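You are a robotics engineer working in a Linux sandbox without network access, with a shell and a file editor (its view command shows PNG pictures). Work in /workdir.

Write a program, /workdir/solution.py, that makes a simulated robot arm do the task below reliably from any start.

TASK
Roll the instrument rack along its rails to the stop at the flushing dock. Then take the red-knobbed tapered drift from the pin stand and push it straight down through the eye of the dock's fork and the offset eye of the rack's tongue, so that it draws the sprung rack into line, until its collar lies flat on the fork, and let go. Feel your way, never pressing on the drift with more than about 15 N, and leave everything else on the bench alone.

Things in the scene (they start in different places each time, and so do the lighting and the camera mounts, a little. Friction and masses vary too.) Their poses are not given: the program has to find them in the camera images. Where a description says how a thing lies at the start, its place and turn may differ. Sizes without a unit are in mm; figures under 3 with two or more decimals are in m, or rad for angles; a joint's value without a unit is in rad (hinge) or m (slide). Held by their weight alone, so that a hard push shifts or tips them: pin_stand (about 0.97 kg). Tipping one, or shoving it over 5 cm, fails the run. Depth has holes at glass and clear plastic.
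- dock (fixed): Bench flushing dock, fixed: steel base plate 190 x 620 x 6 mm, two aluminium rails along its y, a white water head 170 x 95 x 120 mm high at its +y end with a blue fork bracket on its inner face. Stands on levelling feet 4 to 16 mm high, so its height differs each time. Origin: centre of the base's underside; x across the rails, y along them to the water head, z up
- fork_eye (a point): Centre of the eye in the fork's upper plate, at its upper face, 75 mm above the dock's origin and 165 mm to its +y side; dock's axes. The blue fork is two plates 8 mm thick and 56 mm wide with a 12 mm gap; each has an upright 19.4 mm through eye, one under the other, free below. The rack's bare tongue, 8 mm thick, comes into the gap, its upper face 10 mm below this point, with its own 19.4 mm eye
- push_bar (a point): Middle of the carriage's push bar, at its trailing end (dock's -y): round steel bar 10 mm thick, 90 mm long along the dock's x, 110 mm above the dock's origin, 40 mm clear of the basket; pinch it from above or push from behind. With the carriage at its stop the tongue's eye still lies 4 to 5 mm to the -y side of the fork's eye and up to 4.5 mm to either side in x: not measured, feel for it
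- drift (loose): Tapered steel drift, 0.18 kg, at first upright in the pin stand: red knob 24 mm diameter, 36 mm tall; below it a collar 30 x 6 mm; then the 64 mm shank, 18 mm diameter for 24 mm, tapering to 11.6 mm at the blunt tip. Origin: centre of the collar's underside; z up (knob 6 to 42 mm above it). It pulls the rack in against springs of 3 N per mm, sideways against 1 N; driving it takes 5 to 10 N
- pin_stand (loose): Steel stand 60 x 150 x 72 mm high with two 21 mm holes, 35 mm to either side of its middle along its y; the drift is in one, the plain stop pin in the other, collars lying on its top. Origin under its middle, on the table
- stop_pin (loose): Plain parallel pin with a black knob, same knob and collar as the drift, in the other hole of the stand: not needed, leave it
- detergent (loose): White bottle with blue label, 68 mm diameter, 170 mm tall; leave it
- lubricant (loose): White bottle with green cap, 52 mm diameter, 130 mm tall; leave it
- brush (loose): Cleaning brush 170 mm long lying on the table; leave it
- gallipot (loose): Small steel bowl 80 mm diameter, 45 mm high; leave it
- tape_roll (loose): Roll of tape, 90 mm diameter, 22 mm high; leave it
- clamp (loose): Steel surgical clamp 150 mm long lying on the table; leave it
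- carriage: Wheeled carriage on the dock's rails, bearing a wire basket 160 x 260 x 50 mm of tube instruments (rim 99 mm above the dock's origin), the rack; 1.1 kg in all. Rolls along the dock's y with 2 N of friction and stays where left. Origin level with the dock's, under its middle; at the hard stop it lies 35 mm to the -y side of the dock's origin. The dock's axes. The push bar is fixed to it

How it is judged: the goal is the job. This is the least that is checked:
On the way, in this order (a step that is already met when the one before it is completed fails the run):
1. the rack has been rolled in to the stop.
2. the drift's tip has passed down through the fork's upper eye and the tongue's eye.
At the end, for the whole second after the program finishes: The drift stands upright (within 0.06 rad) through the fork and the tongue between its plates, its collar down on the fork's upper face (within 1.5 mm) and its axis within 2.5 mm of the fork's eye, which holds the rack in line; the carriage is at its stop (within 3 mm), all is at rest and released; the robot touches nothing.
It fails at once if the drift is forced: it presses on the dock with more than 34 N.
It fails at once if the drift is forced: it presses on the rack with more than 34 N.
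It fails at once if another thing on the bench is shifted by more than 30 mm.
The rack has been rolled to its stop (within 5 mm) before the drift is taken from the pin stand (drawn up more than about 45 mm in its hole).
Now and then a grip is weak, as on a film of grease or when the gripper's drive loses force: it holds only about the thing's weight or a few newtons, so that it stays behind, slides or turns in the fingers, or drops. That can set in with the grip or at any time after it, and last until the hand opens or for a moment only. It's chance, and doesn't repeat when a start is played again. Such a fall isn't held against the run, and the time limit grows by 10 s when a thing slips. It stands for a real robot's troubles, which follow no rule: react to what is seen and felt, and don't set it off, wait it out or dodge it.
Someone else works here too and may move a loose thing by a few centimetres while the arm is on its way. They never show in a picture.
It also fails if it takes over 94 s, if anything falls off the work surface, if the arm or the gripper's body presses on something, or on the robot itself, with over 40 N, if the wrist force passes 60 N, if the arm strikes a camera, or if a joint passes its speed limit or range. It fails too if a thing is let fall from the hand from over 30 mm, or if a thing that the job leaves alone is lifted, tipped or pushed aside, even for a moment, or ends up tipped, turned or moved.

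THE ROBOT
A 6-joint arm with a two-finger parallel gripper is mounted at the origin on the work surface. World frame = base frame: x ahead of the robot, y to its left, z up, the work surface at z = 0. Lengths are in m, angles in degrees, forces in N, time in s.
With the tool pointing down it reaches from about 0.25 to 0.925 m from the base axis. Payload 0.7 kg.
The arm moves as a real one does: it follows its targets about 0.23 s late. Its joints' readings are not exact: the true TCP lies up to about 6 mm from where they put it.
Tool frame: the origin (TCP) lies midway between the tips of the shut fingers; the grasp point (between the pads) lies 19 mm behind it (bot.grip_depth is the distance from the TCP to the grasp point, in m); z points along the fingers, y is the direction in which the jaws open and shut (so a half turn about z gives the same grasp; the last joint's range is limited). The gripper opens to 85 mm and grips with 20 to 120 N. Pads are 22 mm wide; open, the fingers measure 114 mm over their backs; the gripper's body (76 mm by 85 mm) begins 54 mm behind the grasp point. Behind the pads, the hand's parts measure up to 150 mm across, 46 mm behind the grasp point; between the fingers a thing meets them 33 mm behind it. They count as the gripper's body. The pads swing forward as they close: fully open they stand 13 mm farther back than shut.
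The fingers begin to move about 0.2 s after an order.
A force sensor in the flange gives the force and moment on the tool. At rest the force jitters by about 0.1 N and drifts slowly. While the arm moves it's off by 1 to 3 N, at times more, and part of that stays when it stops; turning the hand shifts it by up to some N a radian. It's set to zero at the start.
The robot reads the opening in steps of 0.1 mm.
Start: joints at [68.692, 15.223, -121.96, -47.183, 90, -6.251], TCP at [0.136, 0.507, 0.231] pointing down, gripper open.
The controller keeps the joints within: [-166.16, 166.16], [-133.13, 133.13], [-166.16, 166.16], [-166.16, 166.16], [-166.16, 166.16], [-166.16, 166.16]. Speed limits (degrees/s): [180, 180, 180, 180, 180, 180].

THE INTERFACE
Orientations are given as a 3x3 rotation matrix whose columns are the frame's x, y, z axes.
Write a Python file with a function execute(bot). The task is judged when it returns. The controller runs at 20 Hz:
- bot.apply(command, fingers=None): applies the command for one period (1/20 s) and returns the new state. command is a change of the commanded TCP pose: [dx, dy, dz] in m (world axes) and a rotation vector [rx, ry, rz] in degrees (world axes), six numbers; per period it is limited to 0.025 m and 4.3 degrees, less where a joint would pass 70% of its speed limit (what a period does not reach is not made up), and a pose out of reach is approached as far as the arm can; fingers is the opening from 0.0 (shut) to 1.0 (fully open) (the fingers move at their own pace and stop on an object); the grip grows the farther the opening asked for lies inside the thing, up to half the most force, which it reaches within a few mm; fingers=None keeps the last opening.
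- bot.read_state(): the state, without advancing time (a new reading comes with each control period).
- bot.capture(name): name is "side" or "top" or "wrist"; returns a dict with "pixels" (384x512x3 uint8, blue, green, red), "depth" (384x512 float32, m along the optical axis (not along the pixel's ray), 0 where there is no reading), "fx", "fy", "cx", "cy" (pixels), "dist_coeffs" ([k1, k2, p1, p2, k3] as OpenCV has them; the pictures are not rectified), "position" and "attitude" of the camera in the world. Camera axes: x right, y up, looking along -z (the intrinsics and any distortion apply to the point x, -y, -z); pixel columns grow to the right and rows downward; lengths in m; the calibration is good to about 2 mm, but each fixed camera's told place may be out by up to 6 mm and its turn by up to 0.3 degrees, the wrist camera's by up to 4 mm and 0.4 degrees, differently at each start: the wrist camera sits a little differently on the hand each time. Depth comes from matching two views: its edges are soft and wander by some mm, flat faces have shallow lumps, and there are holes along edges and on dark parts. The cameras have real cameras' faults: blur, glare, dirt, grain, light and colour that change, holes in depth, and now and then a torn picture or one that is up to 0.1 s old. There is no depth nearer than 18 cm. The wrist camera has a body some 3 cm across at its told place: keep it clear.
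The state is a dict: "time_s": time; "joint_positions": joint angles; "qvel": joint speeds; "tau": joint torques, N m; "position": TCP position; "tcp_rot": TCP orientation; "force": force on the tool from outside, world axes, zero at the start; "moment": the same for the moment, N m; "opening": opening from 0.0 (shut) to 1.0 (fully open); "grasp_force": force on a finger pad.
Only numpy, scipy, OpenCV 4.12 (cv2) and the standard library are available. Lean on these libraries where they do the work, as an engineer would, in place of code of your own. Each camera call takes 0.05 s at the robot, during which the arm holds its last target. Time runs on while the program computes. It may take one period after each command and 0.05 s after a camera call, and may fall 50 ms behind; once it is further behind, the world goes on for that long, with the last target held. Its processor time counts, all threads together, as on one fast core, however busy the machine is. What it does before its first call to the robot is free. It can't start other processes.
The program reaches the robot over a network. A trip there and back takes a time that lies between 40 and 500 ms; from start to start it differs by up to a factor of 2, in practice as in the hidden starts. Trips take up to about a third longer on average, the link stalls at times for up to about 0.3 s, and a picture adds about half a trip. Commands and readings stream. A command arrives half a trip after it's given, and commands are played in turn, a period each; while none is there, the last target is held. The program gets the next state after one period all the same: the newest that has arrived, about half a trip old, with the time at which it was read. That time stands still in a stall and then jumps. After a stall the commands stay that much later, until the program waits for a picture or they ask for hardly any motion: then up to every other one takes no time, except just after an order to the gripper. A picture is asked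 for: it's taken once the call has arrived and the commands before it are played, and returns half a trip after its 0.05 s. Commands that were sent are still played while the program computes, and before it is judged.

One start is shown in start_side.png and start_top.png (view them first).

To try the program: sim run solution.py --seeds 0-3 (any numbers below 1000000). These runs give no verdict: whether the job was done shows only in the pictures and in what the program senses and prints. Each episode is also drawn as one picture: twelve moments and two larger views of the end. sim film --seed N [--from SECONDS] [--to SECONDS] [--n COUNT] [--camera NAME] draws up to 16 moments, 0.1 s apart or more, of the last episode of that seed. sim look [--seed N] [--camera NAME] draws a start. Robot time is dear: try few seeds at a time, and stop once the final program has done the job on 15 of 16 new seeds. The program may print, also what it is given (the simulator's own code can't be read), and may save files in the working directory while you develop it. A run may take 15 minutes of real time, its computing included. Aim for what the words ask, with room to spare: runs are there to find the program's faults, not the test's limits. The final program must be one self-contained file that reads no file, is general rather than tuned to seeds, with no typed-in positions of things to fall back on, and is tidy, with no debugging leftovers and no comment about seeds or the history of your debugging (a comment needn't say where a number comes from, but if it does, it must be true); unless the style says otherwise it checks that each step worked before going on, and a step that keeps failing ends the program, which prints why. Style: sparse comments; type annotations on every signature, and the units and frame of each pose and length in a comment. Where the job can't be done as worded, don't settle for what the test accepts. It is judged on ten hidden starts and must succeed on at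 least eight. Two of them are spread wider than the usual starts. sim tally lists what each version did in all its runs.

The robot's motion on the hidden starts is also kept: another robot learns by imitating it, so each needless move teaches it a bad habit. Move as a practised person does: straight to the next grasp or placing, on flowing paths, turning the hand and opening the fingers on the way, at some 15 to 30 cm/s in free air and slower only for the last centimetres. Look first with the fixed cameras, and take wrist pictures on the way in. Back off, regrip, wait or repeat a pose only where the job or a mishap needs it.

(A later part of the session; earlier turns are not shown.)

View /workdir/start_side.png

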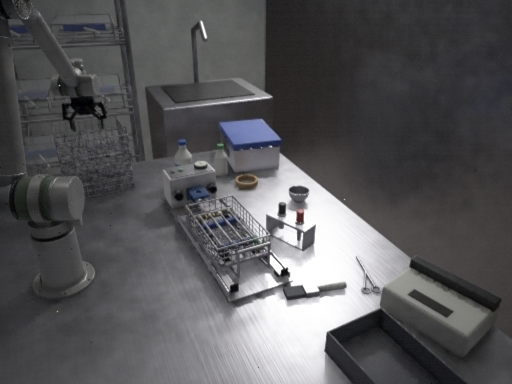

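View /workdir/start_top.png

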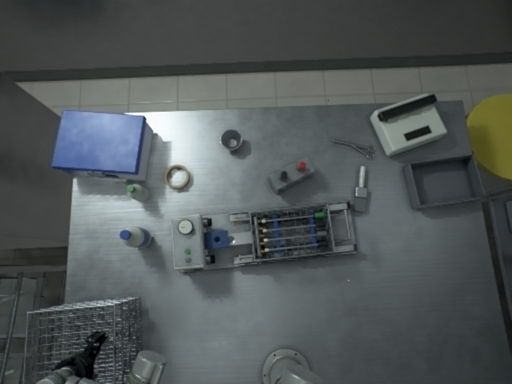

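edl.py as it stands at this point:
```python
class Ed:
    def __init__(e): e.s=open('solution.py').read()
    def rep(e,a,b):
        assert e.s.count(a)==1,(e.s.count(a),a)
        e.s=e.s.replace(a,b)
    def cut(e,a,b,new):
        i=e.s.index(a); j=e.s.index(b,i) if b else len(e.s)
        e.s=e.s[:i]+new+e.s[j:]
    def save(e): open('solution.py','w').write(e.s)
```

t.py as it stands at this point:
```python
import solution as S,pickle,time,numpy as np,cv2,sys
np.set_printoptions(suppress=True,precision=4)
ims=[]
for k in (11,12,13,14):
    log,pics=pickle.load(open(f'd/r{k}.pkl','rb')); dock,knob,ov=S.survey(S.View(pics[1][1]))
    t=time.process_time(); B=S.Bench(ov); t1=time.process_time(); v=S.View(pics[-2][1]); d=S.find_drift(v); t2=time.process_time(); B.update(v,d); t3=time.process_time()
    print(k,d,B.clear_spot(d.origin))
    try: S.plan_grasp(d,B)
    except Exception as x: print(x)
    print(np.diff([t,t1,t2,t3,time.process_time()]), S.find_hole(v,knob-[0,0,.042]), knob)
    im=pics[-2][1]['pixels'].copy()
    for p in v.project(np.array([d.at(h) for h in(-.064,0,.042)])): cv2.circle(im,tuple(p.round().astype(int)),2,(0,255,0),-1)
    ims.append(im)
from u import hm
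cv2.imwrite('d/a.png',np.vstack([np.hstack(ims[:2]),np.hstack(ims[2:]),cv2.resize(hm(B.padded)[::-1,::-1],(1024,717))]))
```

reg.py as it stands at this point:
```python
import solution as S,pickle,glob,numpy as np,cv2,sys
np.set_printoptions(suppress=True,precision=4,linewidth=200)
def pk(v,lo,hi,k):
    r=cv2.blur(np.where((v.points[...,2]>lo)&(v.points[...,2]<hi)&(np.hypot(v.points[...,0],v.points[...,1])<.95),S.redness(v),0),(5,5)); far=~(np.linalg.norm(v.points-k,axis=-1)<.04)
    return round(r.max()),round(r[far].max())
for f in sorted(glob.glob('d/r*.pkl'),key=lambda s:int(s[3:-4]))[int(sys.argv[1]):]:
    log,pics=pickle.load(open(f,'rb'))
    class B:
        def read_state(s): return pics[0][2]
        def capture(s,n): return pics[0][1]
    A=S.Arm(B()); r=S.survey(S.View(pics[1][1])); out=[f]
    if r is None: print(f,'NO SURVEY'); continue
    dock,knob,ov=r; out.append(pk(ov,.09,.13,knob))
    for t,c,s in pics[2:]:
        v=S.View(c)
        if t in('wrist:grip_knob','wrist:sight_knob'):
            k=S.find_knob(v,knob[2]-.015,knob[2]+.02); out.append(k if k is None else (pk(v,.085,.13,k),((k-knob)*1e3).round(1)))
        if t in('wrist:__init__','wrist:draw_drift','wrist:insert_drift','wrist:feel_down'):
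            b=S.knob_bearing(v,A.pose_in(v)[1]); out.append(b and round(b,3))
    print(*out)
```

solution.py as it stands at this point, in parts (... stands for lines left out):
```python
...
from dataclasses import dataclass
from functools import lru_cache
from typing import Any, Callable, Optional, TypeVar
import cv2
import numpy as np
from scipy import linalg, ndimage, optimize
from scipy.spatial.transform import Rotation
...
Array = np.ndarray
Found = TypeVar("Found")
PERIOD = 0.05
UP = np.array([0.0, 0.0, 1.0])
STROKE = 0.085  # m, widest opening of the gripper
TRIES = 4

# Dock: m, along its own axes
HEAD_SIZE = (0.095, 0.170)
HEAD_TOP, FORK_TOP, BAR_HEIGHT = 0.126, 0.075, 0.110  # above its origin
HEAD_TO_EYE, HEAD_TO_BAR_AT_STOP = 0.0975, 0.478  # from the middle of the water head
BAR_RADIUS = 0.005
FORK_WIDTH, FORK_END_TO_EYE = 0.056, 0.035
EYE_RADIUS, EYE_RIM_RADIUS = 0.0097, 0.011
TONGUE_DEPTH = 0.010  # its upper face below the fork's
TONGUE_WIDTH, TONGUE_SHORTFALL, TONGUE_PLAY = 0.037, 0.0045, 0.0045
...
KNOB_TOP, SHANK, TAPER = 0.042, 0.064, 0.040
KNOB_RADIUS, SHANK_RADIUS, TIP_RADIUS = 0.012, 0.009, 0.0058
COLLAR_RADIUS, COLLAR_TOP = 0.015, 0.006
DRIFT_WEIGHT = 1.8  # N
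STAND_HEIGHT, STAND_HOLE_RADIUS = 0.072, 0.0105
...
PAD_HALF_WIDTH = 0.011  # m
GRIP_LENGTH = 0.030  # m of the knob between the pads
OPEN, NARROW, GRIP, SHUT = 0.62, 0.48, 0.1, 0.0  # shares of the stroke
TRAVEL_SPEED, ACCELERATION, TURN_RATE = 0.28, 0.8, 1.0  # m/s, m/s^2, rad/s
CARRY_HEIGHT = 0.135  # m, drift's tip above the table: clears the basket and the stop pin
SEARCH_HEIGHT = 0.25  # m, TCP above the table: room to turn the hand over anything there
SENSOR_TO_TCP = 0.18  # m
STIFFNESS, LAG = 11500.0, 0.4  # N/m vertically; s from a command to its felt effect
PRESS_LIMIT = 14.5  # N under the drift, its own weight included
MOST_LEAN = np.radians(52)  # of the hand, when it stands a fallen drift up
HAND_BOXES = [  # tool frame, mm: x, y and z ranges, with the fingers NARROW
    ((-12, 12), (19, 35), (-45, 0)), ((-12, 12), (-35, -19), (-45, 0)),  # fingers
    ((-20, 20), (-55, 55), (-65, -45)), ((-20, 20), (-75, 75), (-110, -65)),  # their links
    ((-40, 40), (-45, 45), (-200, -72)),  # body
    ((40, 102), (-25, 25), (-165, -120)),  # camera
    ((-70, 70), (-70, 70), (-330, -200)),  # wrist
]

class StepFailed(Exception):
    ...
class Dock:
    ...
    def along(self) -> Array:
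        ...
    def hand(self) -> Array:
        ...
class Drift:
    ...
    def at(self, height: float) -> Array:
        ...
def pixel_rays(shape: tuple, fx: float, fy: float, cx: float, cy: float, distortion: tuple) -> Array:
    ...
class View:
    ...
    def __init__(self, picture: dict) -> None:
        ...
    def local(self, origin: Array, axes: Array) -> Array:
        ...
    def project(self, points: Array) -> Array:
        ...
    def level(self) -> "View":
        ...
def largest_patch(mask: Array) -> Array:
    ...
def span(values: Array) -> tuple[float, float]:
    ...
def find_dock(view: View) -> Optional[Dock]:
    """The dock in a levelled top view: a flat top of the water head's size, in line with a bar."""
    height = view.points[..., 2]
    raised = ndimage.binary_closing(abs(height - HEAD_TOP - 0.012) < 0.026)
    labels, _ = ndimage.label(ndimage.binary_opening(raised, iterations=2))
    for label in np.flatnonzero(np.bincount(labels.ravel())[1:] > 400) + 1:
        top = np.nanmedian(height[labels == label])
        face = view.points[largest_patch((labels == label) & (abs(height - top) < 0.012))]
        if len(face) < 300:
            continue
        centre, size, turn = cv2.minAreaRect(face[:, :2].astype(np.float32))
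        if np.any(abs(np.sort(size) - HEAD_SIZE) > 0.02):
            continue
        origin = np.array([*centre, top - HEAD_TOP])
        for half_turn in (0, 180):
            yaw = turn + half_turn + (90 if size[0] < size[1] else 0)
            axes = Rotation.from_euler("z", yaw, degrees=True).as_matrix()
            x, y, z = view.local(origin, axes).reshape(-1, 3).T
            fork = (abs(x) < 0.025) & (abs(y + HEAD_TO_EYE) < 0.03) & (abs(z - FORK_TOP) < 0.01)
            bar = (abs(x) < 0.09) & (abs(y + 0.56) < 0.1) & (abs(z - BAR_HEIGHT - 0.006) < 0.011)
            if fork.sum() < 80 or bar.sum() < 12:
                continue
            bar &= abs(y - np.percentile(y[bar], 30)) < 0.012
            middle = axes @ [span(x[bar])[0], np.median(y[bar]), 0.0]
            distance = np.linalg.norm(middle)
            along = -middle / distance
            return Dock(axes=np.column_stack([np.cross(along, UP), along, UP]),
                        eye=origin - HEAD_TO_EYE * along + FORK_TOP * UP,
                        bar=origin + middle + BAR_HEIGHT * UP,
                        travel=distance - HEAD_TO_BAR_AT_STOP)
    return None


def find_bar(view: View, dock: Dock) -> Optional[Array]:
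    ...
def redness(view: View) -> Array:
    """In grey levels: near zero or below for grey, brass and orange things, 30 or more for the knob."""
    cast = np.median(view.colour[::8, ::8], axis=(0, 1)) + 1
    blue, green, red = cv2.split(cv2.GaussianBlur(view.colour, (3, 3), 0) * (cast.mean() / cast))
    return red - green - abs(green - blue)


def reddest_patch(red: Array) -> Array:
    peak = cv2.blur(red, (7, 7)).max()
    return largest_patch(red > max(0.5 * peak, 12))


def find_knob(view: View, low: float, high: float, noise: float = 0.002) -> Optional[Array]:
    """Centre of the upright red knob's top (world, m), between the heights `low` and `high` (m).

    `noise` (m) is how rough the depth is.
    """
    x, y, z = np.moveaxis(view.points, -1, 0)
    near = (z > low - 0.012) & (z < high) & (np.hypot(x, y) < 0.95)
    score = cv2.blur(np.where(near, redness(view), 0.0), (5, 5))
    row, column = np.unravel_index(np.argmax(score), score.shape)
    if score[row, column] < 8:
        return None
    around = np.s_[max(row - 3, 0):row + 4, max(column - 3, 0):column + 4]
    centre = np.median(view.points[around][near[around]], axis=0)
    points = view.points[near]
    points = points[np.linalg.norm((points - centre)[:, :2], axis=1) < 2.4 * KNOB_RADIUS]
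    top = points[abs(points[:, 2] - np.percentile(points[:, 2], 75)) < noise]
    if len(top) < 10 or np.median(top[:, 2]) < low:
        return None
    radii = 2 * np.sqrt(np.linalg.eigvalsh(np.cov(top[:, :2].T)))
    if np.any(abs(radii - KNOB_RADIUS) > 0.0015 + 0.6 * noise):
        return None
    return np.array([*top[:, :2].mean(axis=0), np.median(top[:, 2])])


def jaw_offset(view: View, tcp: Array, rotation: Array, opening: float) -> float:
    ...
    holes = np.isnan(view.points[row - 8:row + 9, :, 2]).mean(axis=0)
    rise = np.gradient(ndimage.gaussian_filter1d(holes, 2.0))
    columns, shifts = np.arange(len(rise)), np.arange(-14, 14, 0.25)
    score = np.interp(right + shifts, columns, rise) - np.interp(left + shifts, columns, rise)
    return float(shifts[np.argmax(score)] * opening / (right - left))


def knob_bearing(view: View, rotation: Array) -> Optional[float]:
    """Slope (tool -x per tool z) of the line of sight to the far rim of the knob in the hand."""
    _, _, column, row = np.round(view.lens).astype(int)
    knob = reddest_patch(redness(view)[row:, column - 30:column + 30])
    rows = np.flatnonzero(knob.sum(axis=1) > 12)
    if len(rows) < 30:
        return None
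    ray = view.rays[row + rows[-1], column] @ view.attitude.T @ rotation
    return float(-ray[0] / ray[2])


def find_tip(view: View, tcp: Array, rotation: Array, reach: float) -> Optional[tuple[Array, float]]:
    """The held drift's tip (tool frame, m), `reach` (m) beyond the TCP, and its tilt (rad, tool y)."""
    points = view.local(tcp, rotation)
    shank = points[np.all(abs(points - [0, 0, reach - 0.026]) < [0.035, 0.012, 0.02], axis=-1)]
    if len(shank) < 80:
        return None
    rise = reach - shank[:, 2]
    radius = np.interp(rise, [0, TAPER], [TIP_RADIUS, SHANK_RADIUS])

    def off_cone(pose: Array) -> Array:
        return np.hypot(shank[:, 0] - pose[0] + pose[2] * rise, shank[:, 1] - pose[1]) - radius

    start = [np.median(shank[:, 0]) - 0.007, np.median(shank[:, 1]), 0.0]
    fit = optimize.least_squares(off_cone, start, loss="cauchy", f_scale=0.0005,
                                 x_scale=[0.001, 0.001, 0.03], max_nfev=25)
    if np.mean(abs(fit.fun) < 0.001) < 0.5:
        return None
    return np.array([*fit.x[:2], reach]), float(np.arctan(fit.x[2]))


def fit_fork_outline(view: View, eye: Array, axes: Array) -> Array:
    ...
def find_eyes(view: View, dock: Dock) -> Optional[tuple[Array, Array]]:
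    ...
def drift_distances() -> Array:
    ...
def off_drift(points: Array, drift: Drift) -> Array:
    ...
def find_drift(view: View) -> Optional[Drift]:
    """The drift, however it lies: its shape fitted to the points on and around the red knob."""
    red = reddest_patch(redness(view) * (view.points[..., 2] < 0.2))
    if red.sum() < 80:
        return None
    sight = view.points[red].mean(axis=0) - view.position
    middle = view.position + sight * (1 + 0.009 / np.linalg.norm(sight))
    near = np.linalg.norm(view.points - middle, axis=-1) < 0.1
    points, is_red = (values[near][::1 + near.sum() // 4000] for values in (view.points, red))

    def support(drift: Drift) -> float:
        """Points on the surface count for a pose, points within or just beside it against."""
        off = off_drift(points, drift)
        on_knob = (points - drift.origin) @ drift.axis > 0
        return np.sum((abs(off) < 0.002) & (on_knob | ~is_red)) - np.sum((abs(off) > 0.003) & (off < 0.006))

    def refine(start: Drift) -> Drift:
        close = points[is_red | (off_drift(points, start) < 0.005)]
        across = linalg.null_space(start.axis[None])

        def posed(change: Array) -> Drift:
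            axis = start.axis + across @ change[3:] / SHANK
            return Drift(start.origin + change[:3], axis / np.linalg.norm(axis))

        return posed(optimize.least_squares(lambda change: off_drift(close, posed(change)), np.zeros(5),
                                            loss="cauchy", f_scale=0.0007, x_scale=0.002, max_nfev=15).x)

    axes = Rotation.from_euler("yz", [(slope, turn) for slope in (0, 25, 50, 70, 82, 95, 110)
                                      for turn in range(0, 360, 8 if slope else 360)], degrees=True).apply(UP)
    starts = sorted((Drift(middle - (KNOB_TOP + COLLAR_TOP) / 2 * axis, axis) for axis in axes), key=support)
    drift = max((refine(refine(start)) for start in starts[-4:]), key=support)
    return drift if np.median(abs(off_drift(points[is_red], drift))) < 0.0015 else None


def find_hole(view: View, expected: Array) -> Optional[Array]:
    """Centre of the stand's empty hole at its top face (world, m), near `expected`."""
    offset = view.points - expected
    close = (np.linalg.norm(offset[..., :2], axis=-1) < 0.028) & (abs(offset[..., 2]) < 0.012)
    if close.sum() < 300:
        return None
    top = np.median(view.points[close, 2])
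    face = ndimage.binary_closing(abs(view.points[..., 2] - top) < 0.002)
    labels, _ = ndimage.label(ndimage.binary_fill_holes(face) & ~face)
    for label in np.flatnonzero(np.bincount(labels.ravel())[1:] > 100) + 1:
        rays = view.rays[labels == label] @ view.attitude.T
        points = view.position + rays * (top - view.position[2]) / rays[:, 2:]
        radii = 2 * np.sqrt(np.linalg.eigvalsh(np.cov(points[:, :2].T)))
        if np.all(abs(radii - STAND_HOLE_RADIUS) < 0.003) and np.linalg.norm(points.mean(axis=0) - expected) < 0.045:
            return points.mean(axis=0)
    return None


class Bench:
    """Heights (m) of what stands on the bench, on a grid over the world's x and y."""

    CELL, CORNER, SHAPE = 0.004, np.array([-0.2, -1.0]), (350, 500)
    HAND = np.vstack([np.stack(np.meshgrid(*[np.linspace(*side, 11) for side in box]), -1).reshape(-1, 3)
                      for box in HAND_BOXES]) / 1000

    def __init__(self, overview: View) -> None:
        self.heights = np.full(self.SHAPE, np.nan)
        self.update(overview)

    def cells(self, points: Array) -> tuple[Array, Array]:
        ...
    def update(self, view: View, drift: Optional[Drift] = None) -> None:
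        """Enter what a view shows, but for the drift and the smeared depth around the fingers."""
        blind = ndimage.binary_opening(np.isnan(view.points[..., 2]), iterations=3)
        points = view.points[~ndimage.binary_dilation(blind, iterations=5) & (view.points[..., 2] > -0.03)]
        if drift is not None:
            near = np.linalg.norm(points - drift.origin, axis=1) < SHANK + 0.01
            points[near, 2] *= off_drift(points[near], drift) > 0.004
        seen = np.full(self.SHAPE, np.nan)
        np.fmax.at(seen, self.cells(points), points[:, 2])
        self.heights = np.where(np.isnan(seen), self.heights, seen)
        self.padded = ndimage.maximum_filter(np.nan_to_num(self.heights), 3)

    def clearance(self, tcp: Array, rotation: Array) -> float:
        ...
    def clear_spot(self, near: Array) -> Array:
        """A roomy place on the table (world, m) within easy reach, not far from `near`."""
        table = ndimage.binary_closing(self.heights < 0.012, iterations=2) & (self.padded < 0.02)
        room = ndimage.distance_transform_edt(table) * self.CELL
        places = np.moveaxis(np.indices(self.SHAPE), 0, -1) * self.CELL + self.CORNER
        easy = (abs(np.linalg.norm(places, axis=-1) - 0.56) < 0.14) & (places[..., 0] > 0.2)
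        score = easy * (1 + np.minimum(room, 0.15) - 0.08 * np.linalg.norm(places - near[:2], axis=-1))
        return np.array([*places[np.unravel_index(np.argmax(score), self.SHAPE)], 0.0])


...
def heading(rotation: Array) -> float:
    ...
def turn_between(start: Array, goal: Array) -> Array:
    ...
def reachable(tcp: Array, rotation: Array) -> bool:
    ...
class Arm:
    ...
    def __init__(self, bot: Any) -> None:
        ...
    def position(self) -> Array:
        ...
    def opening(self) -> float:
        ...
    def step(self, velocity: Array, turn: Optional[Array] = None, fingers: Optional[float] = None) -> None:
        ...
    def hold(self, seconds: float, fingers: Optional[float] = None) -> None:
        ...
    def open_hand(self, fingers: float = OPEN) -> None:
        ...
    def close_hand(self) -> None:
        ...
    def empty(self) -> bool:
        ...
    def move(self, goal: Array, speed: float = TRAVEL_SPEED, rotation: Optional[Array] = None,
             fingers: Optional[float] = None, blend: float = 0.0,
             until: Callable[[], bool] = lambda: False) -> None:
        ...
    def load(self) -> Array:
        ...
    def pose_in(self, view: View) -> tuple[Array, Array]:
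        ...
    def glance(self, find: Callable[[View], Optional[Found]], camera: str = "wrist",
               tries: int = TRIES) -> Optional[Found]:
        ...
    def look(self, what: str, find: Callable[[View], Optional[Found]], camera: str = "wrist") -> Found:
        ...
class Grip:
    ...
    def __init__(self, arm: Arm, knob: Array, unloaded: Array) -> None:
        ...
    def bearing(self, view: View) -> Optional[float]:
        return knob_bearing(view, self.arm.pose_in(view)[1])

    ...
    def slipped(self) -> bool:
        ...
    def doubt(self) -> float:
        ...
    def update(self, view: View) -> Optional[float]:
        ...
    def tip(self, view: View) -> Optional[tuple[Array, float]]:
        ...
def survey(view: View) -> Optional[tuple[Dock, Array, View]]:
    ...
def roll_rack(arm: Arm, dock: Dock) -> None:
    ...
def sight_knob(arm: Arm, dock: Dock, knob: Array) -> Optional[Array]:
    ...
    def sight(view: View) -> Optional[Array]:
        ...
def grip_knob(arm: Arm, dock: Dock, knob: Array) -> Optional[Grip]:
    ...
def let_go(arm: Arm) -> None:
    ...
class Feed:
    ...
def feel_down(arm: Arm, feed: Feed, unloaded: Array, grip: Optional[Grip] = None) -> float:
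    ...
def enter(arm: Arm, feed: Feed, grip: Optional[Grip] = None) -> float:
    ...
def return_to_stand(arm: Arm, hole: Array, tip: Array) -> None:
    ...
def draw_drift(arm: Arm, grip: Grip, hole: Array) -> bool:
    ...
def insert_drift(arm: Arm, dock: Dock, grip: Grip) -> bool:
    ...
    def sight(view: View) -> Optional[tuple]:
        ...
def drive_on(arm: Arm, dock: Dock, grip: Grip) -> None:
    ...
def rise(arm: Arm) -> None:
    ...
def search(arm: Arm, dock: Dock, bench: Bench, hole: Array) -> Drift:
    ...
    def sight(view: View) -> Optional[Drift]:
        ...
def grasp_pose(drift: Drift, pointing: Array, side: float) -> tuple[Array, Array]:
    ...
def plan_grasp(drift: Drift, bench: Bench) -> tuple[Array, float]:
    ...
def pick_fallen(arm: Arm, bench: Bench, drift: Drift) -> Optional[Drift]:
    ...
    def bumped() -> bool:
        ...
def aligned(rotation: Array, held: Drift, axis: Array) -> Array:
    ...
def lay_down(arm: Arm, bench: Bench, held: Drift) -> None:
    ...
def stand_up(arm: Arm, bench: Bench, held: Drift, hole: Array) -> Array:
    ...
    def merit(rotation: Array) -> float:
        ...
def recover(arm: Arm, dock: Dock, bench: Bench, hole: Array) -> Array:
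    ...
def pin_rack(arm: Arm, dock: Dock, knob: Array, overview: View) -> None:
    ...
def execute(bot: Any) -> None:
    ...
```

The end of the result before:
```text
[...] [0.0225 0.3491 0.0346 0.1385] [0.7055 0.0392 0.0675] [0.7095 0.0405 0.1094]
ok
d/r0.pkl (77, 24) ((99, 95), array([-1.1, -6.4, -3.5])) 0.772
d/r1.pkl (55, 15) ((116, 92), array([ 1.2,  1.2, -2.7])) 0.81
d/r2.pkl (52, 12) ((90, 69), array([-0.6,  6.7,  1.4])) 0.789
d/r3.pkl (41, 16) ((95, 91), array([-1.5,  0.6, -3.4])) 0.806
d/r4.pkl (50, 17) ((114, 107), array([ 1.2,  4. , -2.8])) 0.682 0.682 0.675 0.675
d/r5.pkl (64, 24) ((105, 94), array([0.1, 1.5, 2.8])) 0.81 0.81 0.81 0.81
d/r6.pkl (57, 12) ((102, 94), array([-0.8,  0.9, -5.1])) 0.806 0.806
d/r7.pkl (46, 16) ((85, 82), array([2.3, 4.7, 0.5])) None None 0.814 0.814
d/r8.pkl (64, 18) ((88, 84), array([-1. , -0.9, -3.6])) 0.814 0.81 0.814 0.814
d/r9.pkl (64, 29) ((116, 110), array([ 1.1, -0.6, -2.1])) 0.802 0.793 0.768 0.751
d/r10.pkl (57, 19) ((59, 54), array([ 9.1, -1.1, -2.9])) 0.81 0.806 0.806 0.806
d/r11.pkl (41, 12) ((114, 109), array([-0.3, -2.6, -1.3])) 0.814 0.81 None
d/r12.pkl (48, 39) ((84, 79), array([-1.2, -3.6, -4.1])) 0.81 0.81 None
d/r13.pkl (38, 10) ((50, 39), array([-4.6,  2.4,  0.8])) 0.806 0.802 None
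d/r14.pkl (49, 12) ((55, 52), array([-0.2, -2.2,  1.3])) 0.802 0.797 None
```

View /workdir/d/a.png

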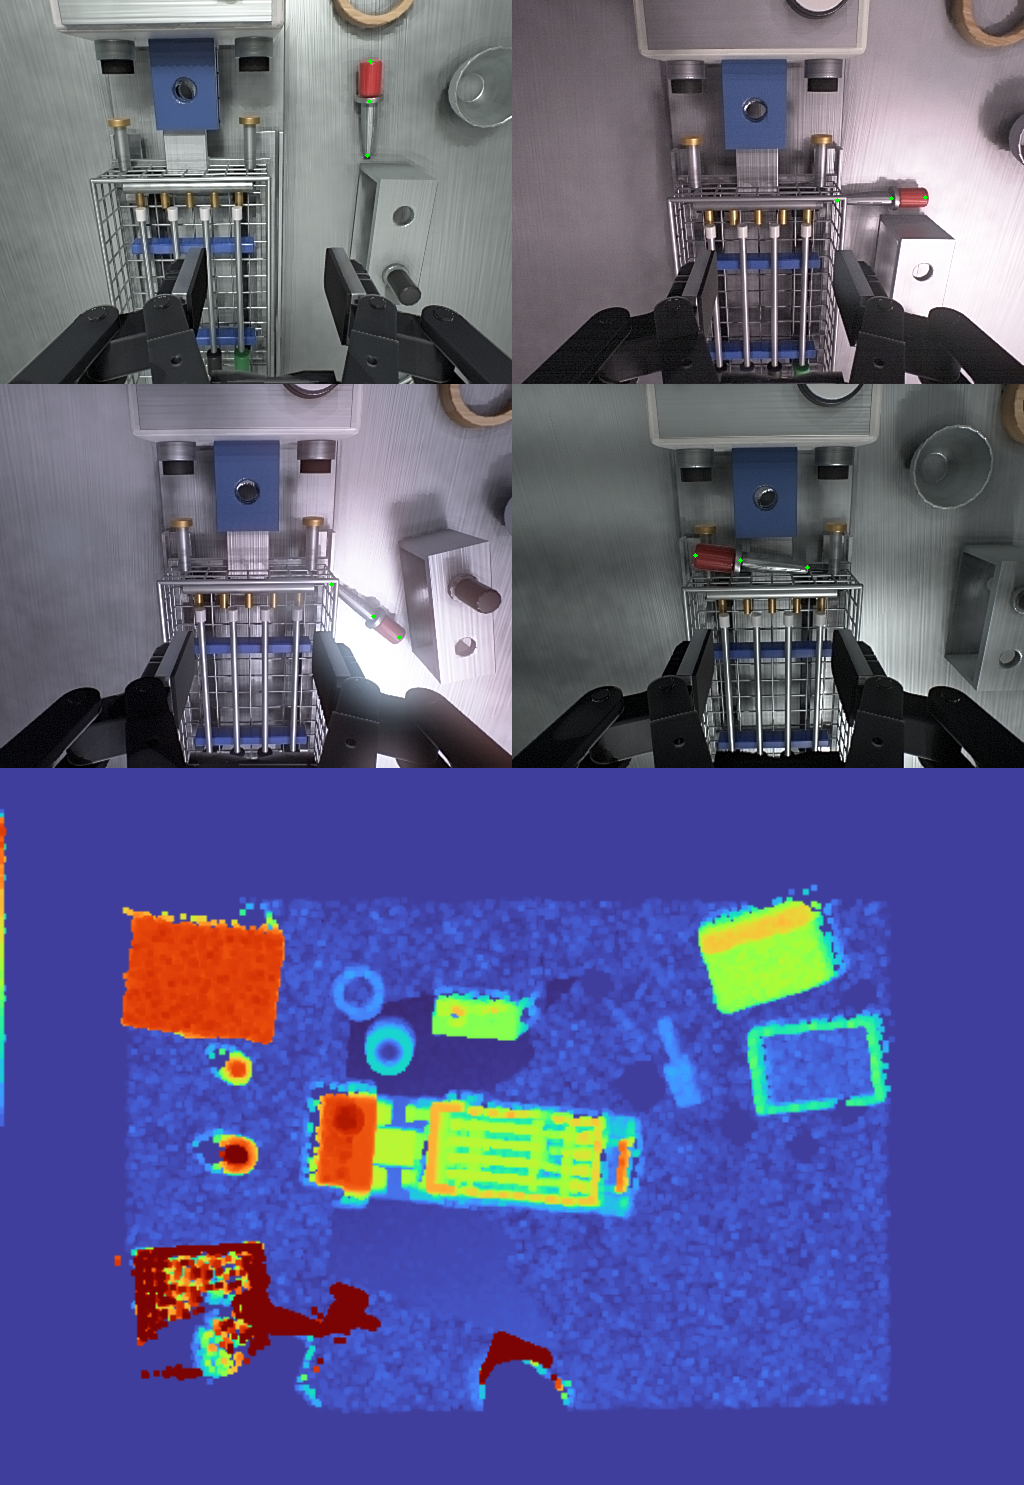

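```bash
cd /workdir; python3 - <<'E'
import solution as S,pickle,numpy as np,cv2
rows=[]
for k in (4,7,9,10):
    log,pics=pickle.load(open(f'd/r{k}.pkl','rb')); r=[]
    for t,c,s in pics[4:8]:
        v=S.View(c); R=S.redness(v); b,g,rr=cv2.split(cv2.GaussianBlur(v.colour,(3,3),0)); N=R/(b+g+rr+30)
        sl=np.s_[190:384,220:300]
        r+= [c['pixels'][sl],cv2.cvtColor(np.clip(R[sl]*2+30,0,255).astype('u1'),8),cv2.cvtColor(np.clip(N[sl]*600+30,0,255).astype('u1'),8)]
    rows.append(np.hstack(r))
cv2.imwrite('d/b.png',cv2.resize(np.vstack(rows),None,fx=1.5,fy=1.5))
E
```

View /workdir/d/b.png

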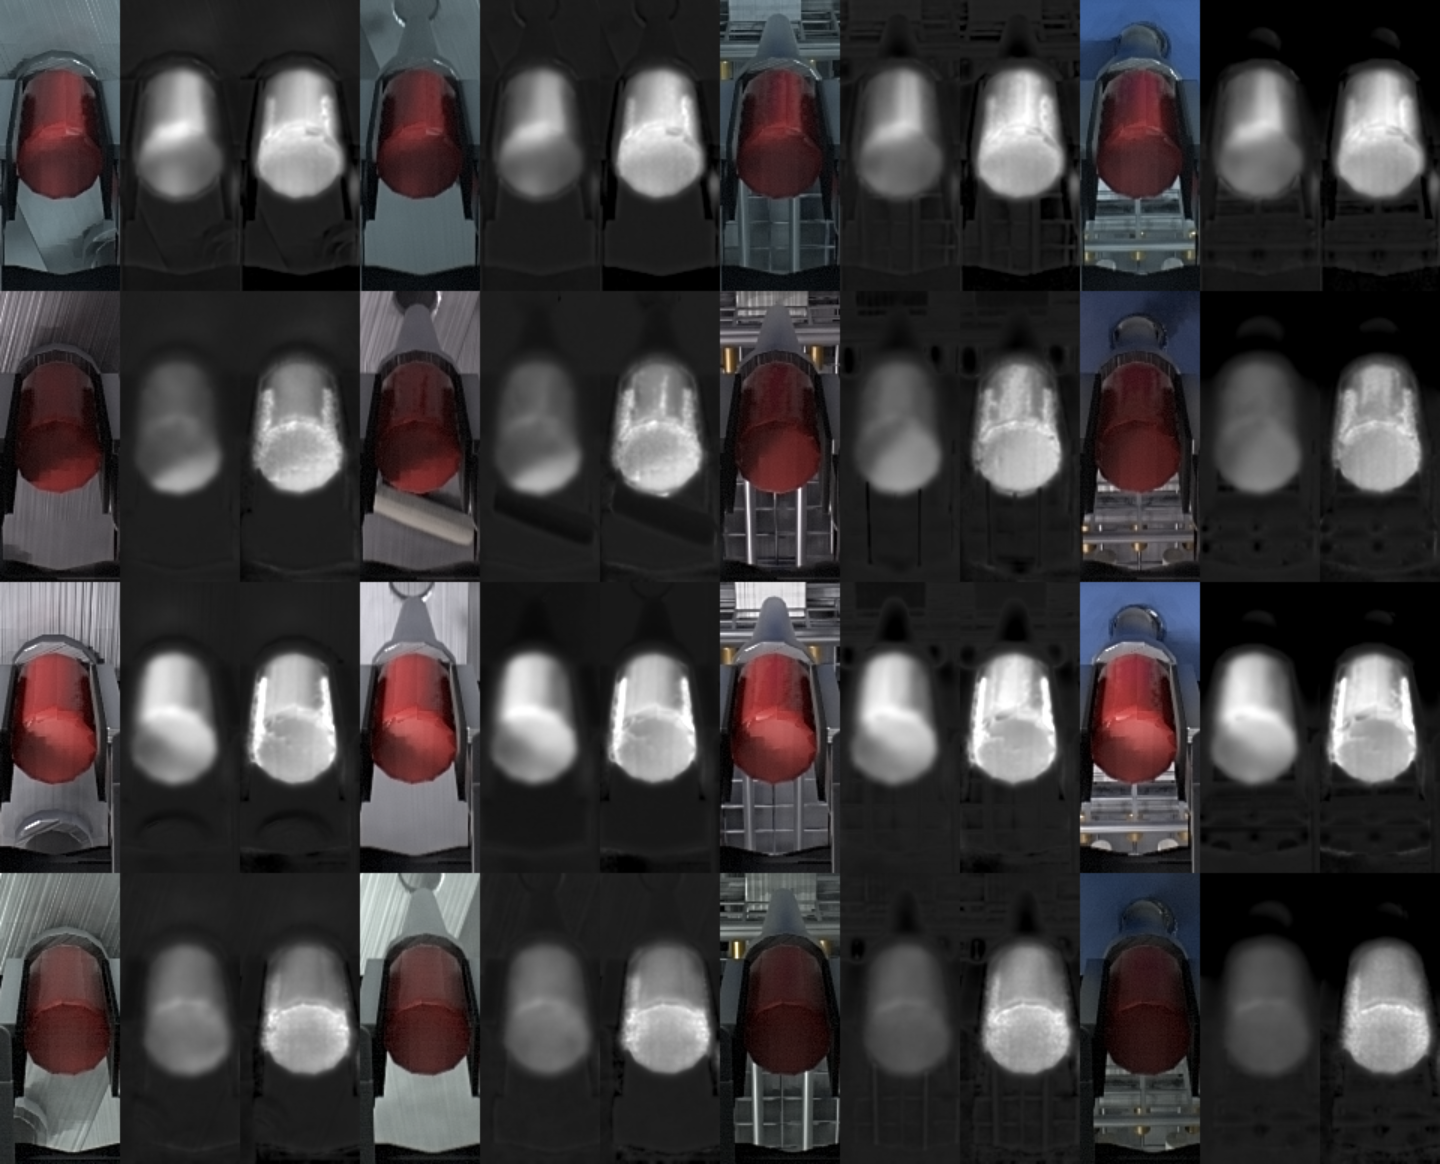

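```bash
cd /workdir; python3 - <<'E'
from edl import Ed
e=Ed()
e.cut('def reddest_patch','def find_knob','')
e.cut('def knob_bearing','def find_tip','''def knob_bearing(view: View, jaws: Array, rotation: Array) -> Optional[float]:
    """Slope (tool -x per tool z) of the line of sight to the far rim of the knob in the hand.

    `jaws` is the point between the pads' tips (world, m).
    """
    column, row = view.project(jaws)[0].astype(int)
    row -= 50
    profile = ndimage.gaussian_filter1d(redness(view)[row:, column - 10:column + 11].mean(axis=1), 1.5)
    peak = np.argmax(profile)
    beyond = np.flatnonzero(profile[peak:] < 0.25 * profile[peak])
    if profile[peak] < 20 or len(beyond) == 0:
        return None
    rows = np.arange(max(peak + beyond[0] - 7, 0), min(peak + beyond[0] + 4, len(profile)))
    fall = np.maximum(-np.gradient(profile)[rows], 0) ** 3
    ray = fall @ view.rays[row + rows, column] @ view.attitude.T @ rotation
    return float(-ray[0] / ray[2])


''')
e.rep('''        return knob_bearing(view, self.arm.pose_in(view)[1])''','''        tcp, rotation = self.arm.pose_in(view)
        return knob_bearing(view, tcp + self.arm.jaws * rotation[:, 1], rotation)''')
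e.rep('''    red = reddest_patch(redness(view) * (view.points[..., 2] < 0.2))
''','''    score = redness(view) * (view.points[..., 2] < 0.2)
    red = largest_patch(score > max(0.4 * cv2.blur(score, (7, 7)).max(), 15))
''')
e.rep('0.126, 0.075','0.122, 0.075')
e.rep('HEAD_TOP - 0.012) < 0.026','HEAD_TOP - 0.016) < 0.026')
e.rep('abs(z - FORK_TOP) < 0.01)','abs(z - FORK_TOP) < 0.012)')
e.rep('abs(z - BAR_HEIGHT - 0.006) < 0.011','abs(z - BAR_HEIGHT - 0.003) < 0.011')
e.rep('''        self.heights = np.full(self.SHAPE, np.nan)
''','''        self.heights = np.full(self.SHAPE, np.nan)
        self.table = 0.0  # its height as the last view had it
''')
e.rep('''        self.padded = ndimage.maximum_filter(np.nan_to_num(self.heights), 3)
''','''        low = points[points[:, 2] < self.FLAT]
        if drift is not None:
            low = low[np.linalg.norm(low - drift.origin, axis=1) < 0.2]
        self.table = np.median(low[:, 2]) if len(low) else self.table
        self.padded = ndimage.maximum_filter(np.where(self.heights > self.FLAT, self.heights, self.table), 3)
''')
e.rep('''(350, 500)
''','''(350, 500)
    FLAT = 0.01  # anything lower counts as table
''')
e.rep('(self.heights < 0.012, iterations=2) & (self.padded < 0.02)','(self.heights < self.FLAT, iterations=2) & (self.padded < 2 * self.FLAT)')
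e.rep('self.SHAPE)], 0.0])','self.SHAPE)], self.table])')
e.rep('''        easy = (abs(np.linalg.norm(places, axis=-1) - 0.56) < 0.14) & (places[..., 0] > 0.2)''','''        easy = (abs(np.linalg.norm(places, axis=-1) - 0.58) < 0.06) & (places[..., 0] > 0.2)''')
e.rep('((-12, 12), (19, 35), (-45, 0)), ((-12, 12), (-35, -19), (-45, 0)),','((-11, 11), (20, 28), (-20, 0)), ((-11, 11), (-28, -20), (-20, 0)),  # pads\n    ((-13, 13), (20, 36), (-45, -20)), ((-13, 13), (-36, -20), (-45, -20)),')
e.save()
E
sed -i 's/b=S.knob_bearing(v,A.pose_in(v)\[1\])/b=S.knob_bearing(v,*A.pose_in(v))/; s/far=~(np.linalg.norm(v.points-k,axis=-1)<.04)/far=(np.linalg.norm((v.points-k)[...,:2],axis=-1)>.04)/' reg.py
python3 t.py; python3 reg.py 0
```

```text
11 Drift(origin=array([0.6813, 0.198 , 0.0093]), axis=array([-0.0446,  0.9885,  0.1446])) [ 0.384  -0.416  -0.0042]
dbg grasp (np.float64(0.7403390623428319), 0.0025813880242602817, array([-0.    , -0.6691, -0.7431]), -1)
[0.051  0.6349 0.647  0.25  ] [0.7021 0.0841 0.0676] [0.7048 0.085  0.1114]
12 Drift(origin=array([0.6716, 0.1013, 0.0064]), axis=array([-0.9847, -0.1132,  0.1327])) [ 0.332  -0.42   -0.0062]
the fallen drift lies where the hand cannot grip it
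[0.0302 0.612  0.0403 0.1478] [0.6607 0.0343 0.0664] [0.6649 0.0361 0.1136]
13 Drift(origin=array([0.624 , 0.049 , 0.0114]), axis=array([ 0.8394, -0.5276,  0.1305])) [ 0.376  -0.44   -0.0032]
the fallen drift lies where the hand cannot grip it
[0.0233 0.5705 0.0615 0.2837] [0.7042 0.048  0.0682] [0.7125 0.0448 0.1101]
14 Drift(origin=array([0.4317, 0.1772, 0.0805]), axis=array([-0.9697,  0.2242,  0.0969])) [ 0.304 -0.424  0.   ]
the fallen drift lies where the hand cannot grip it
[0.0251 0.2923 0.0394 0.1617] [0.7055 0.0392 0.0675] [0.7095 0.0405 0.1094]
d/r0.pkl (77, 2) ((99, 0), array([-1.1, -6.4, -3.5])) 0.81
d/r1.pkl (55, 1) ((116, 0), array([ 1.2,  1.2, -2.7])) 0.813
d/r2.pkl (52, 1) ((90, 0), array([-0.6,  6.7,  1.4])) 0.809
d/r3.pkl (41, 0) ((95, 0), array([-1.5,  0.6, -3.4])) 0.811
d/r4.pkl (50, 4) ((114, 4), array([ 1.2,  4. , -2.8])) 0.804 0.803 0.805 0.805
d/r5.pkl (64, 3) ((105, 1), array([0.1, 1.5, 2.8])) 0.816 0.813 0.813 0.816
d/r6.pkl (57, 1) ((102, 0), array([-0.8,  0.9, -5.1])) 0.811 0.812
d/r7.pkl (46, 4) ((85, 2), array([2.3, 4.7, 0.5])) 0.816 0.818 0.817 0.816
d/r8.pkl (64, 7) ((88, 2), array([-1. , -0.9, -3.6])) 0.816 0.815 0.817 0.817
d/r9.pkl (64, 5) ((116, 0), array([ 1.1, -0.6, -2.1])) 0.816 0.813 0.815 0.816
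d/r10.pkl (57, 9) ((59, 9), array([ 9.1, -1.1, -2.9])) 0.814 0.812 0.815 0.814
d/r11.pkl (41, 3) ((114, 7), array([-0.3, -2.6, -1.3])) 0.811 0.81 None
d/r12.pkl (48, 1) ((84, 2), array([-1.2, -3.6, -4.1])) 0.813 0.812 None
d/r13.pkl (38, 2) ((50, 4), array([-4.6,  2.4,  0.8])) 0.808 0.806 None
d/r14.pkl (49, 4) ((55, 1), array([-0.2, -2.2,  1.3])) 0.809 0.809 None
```

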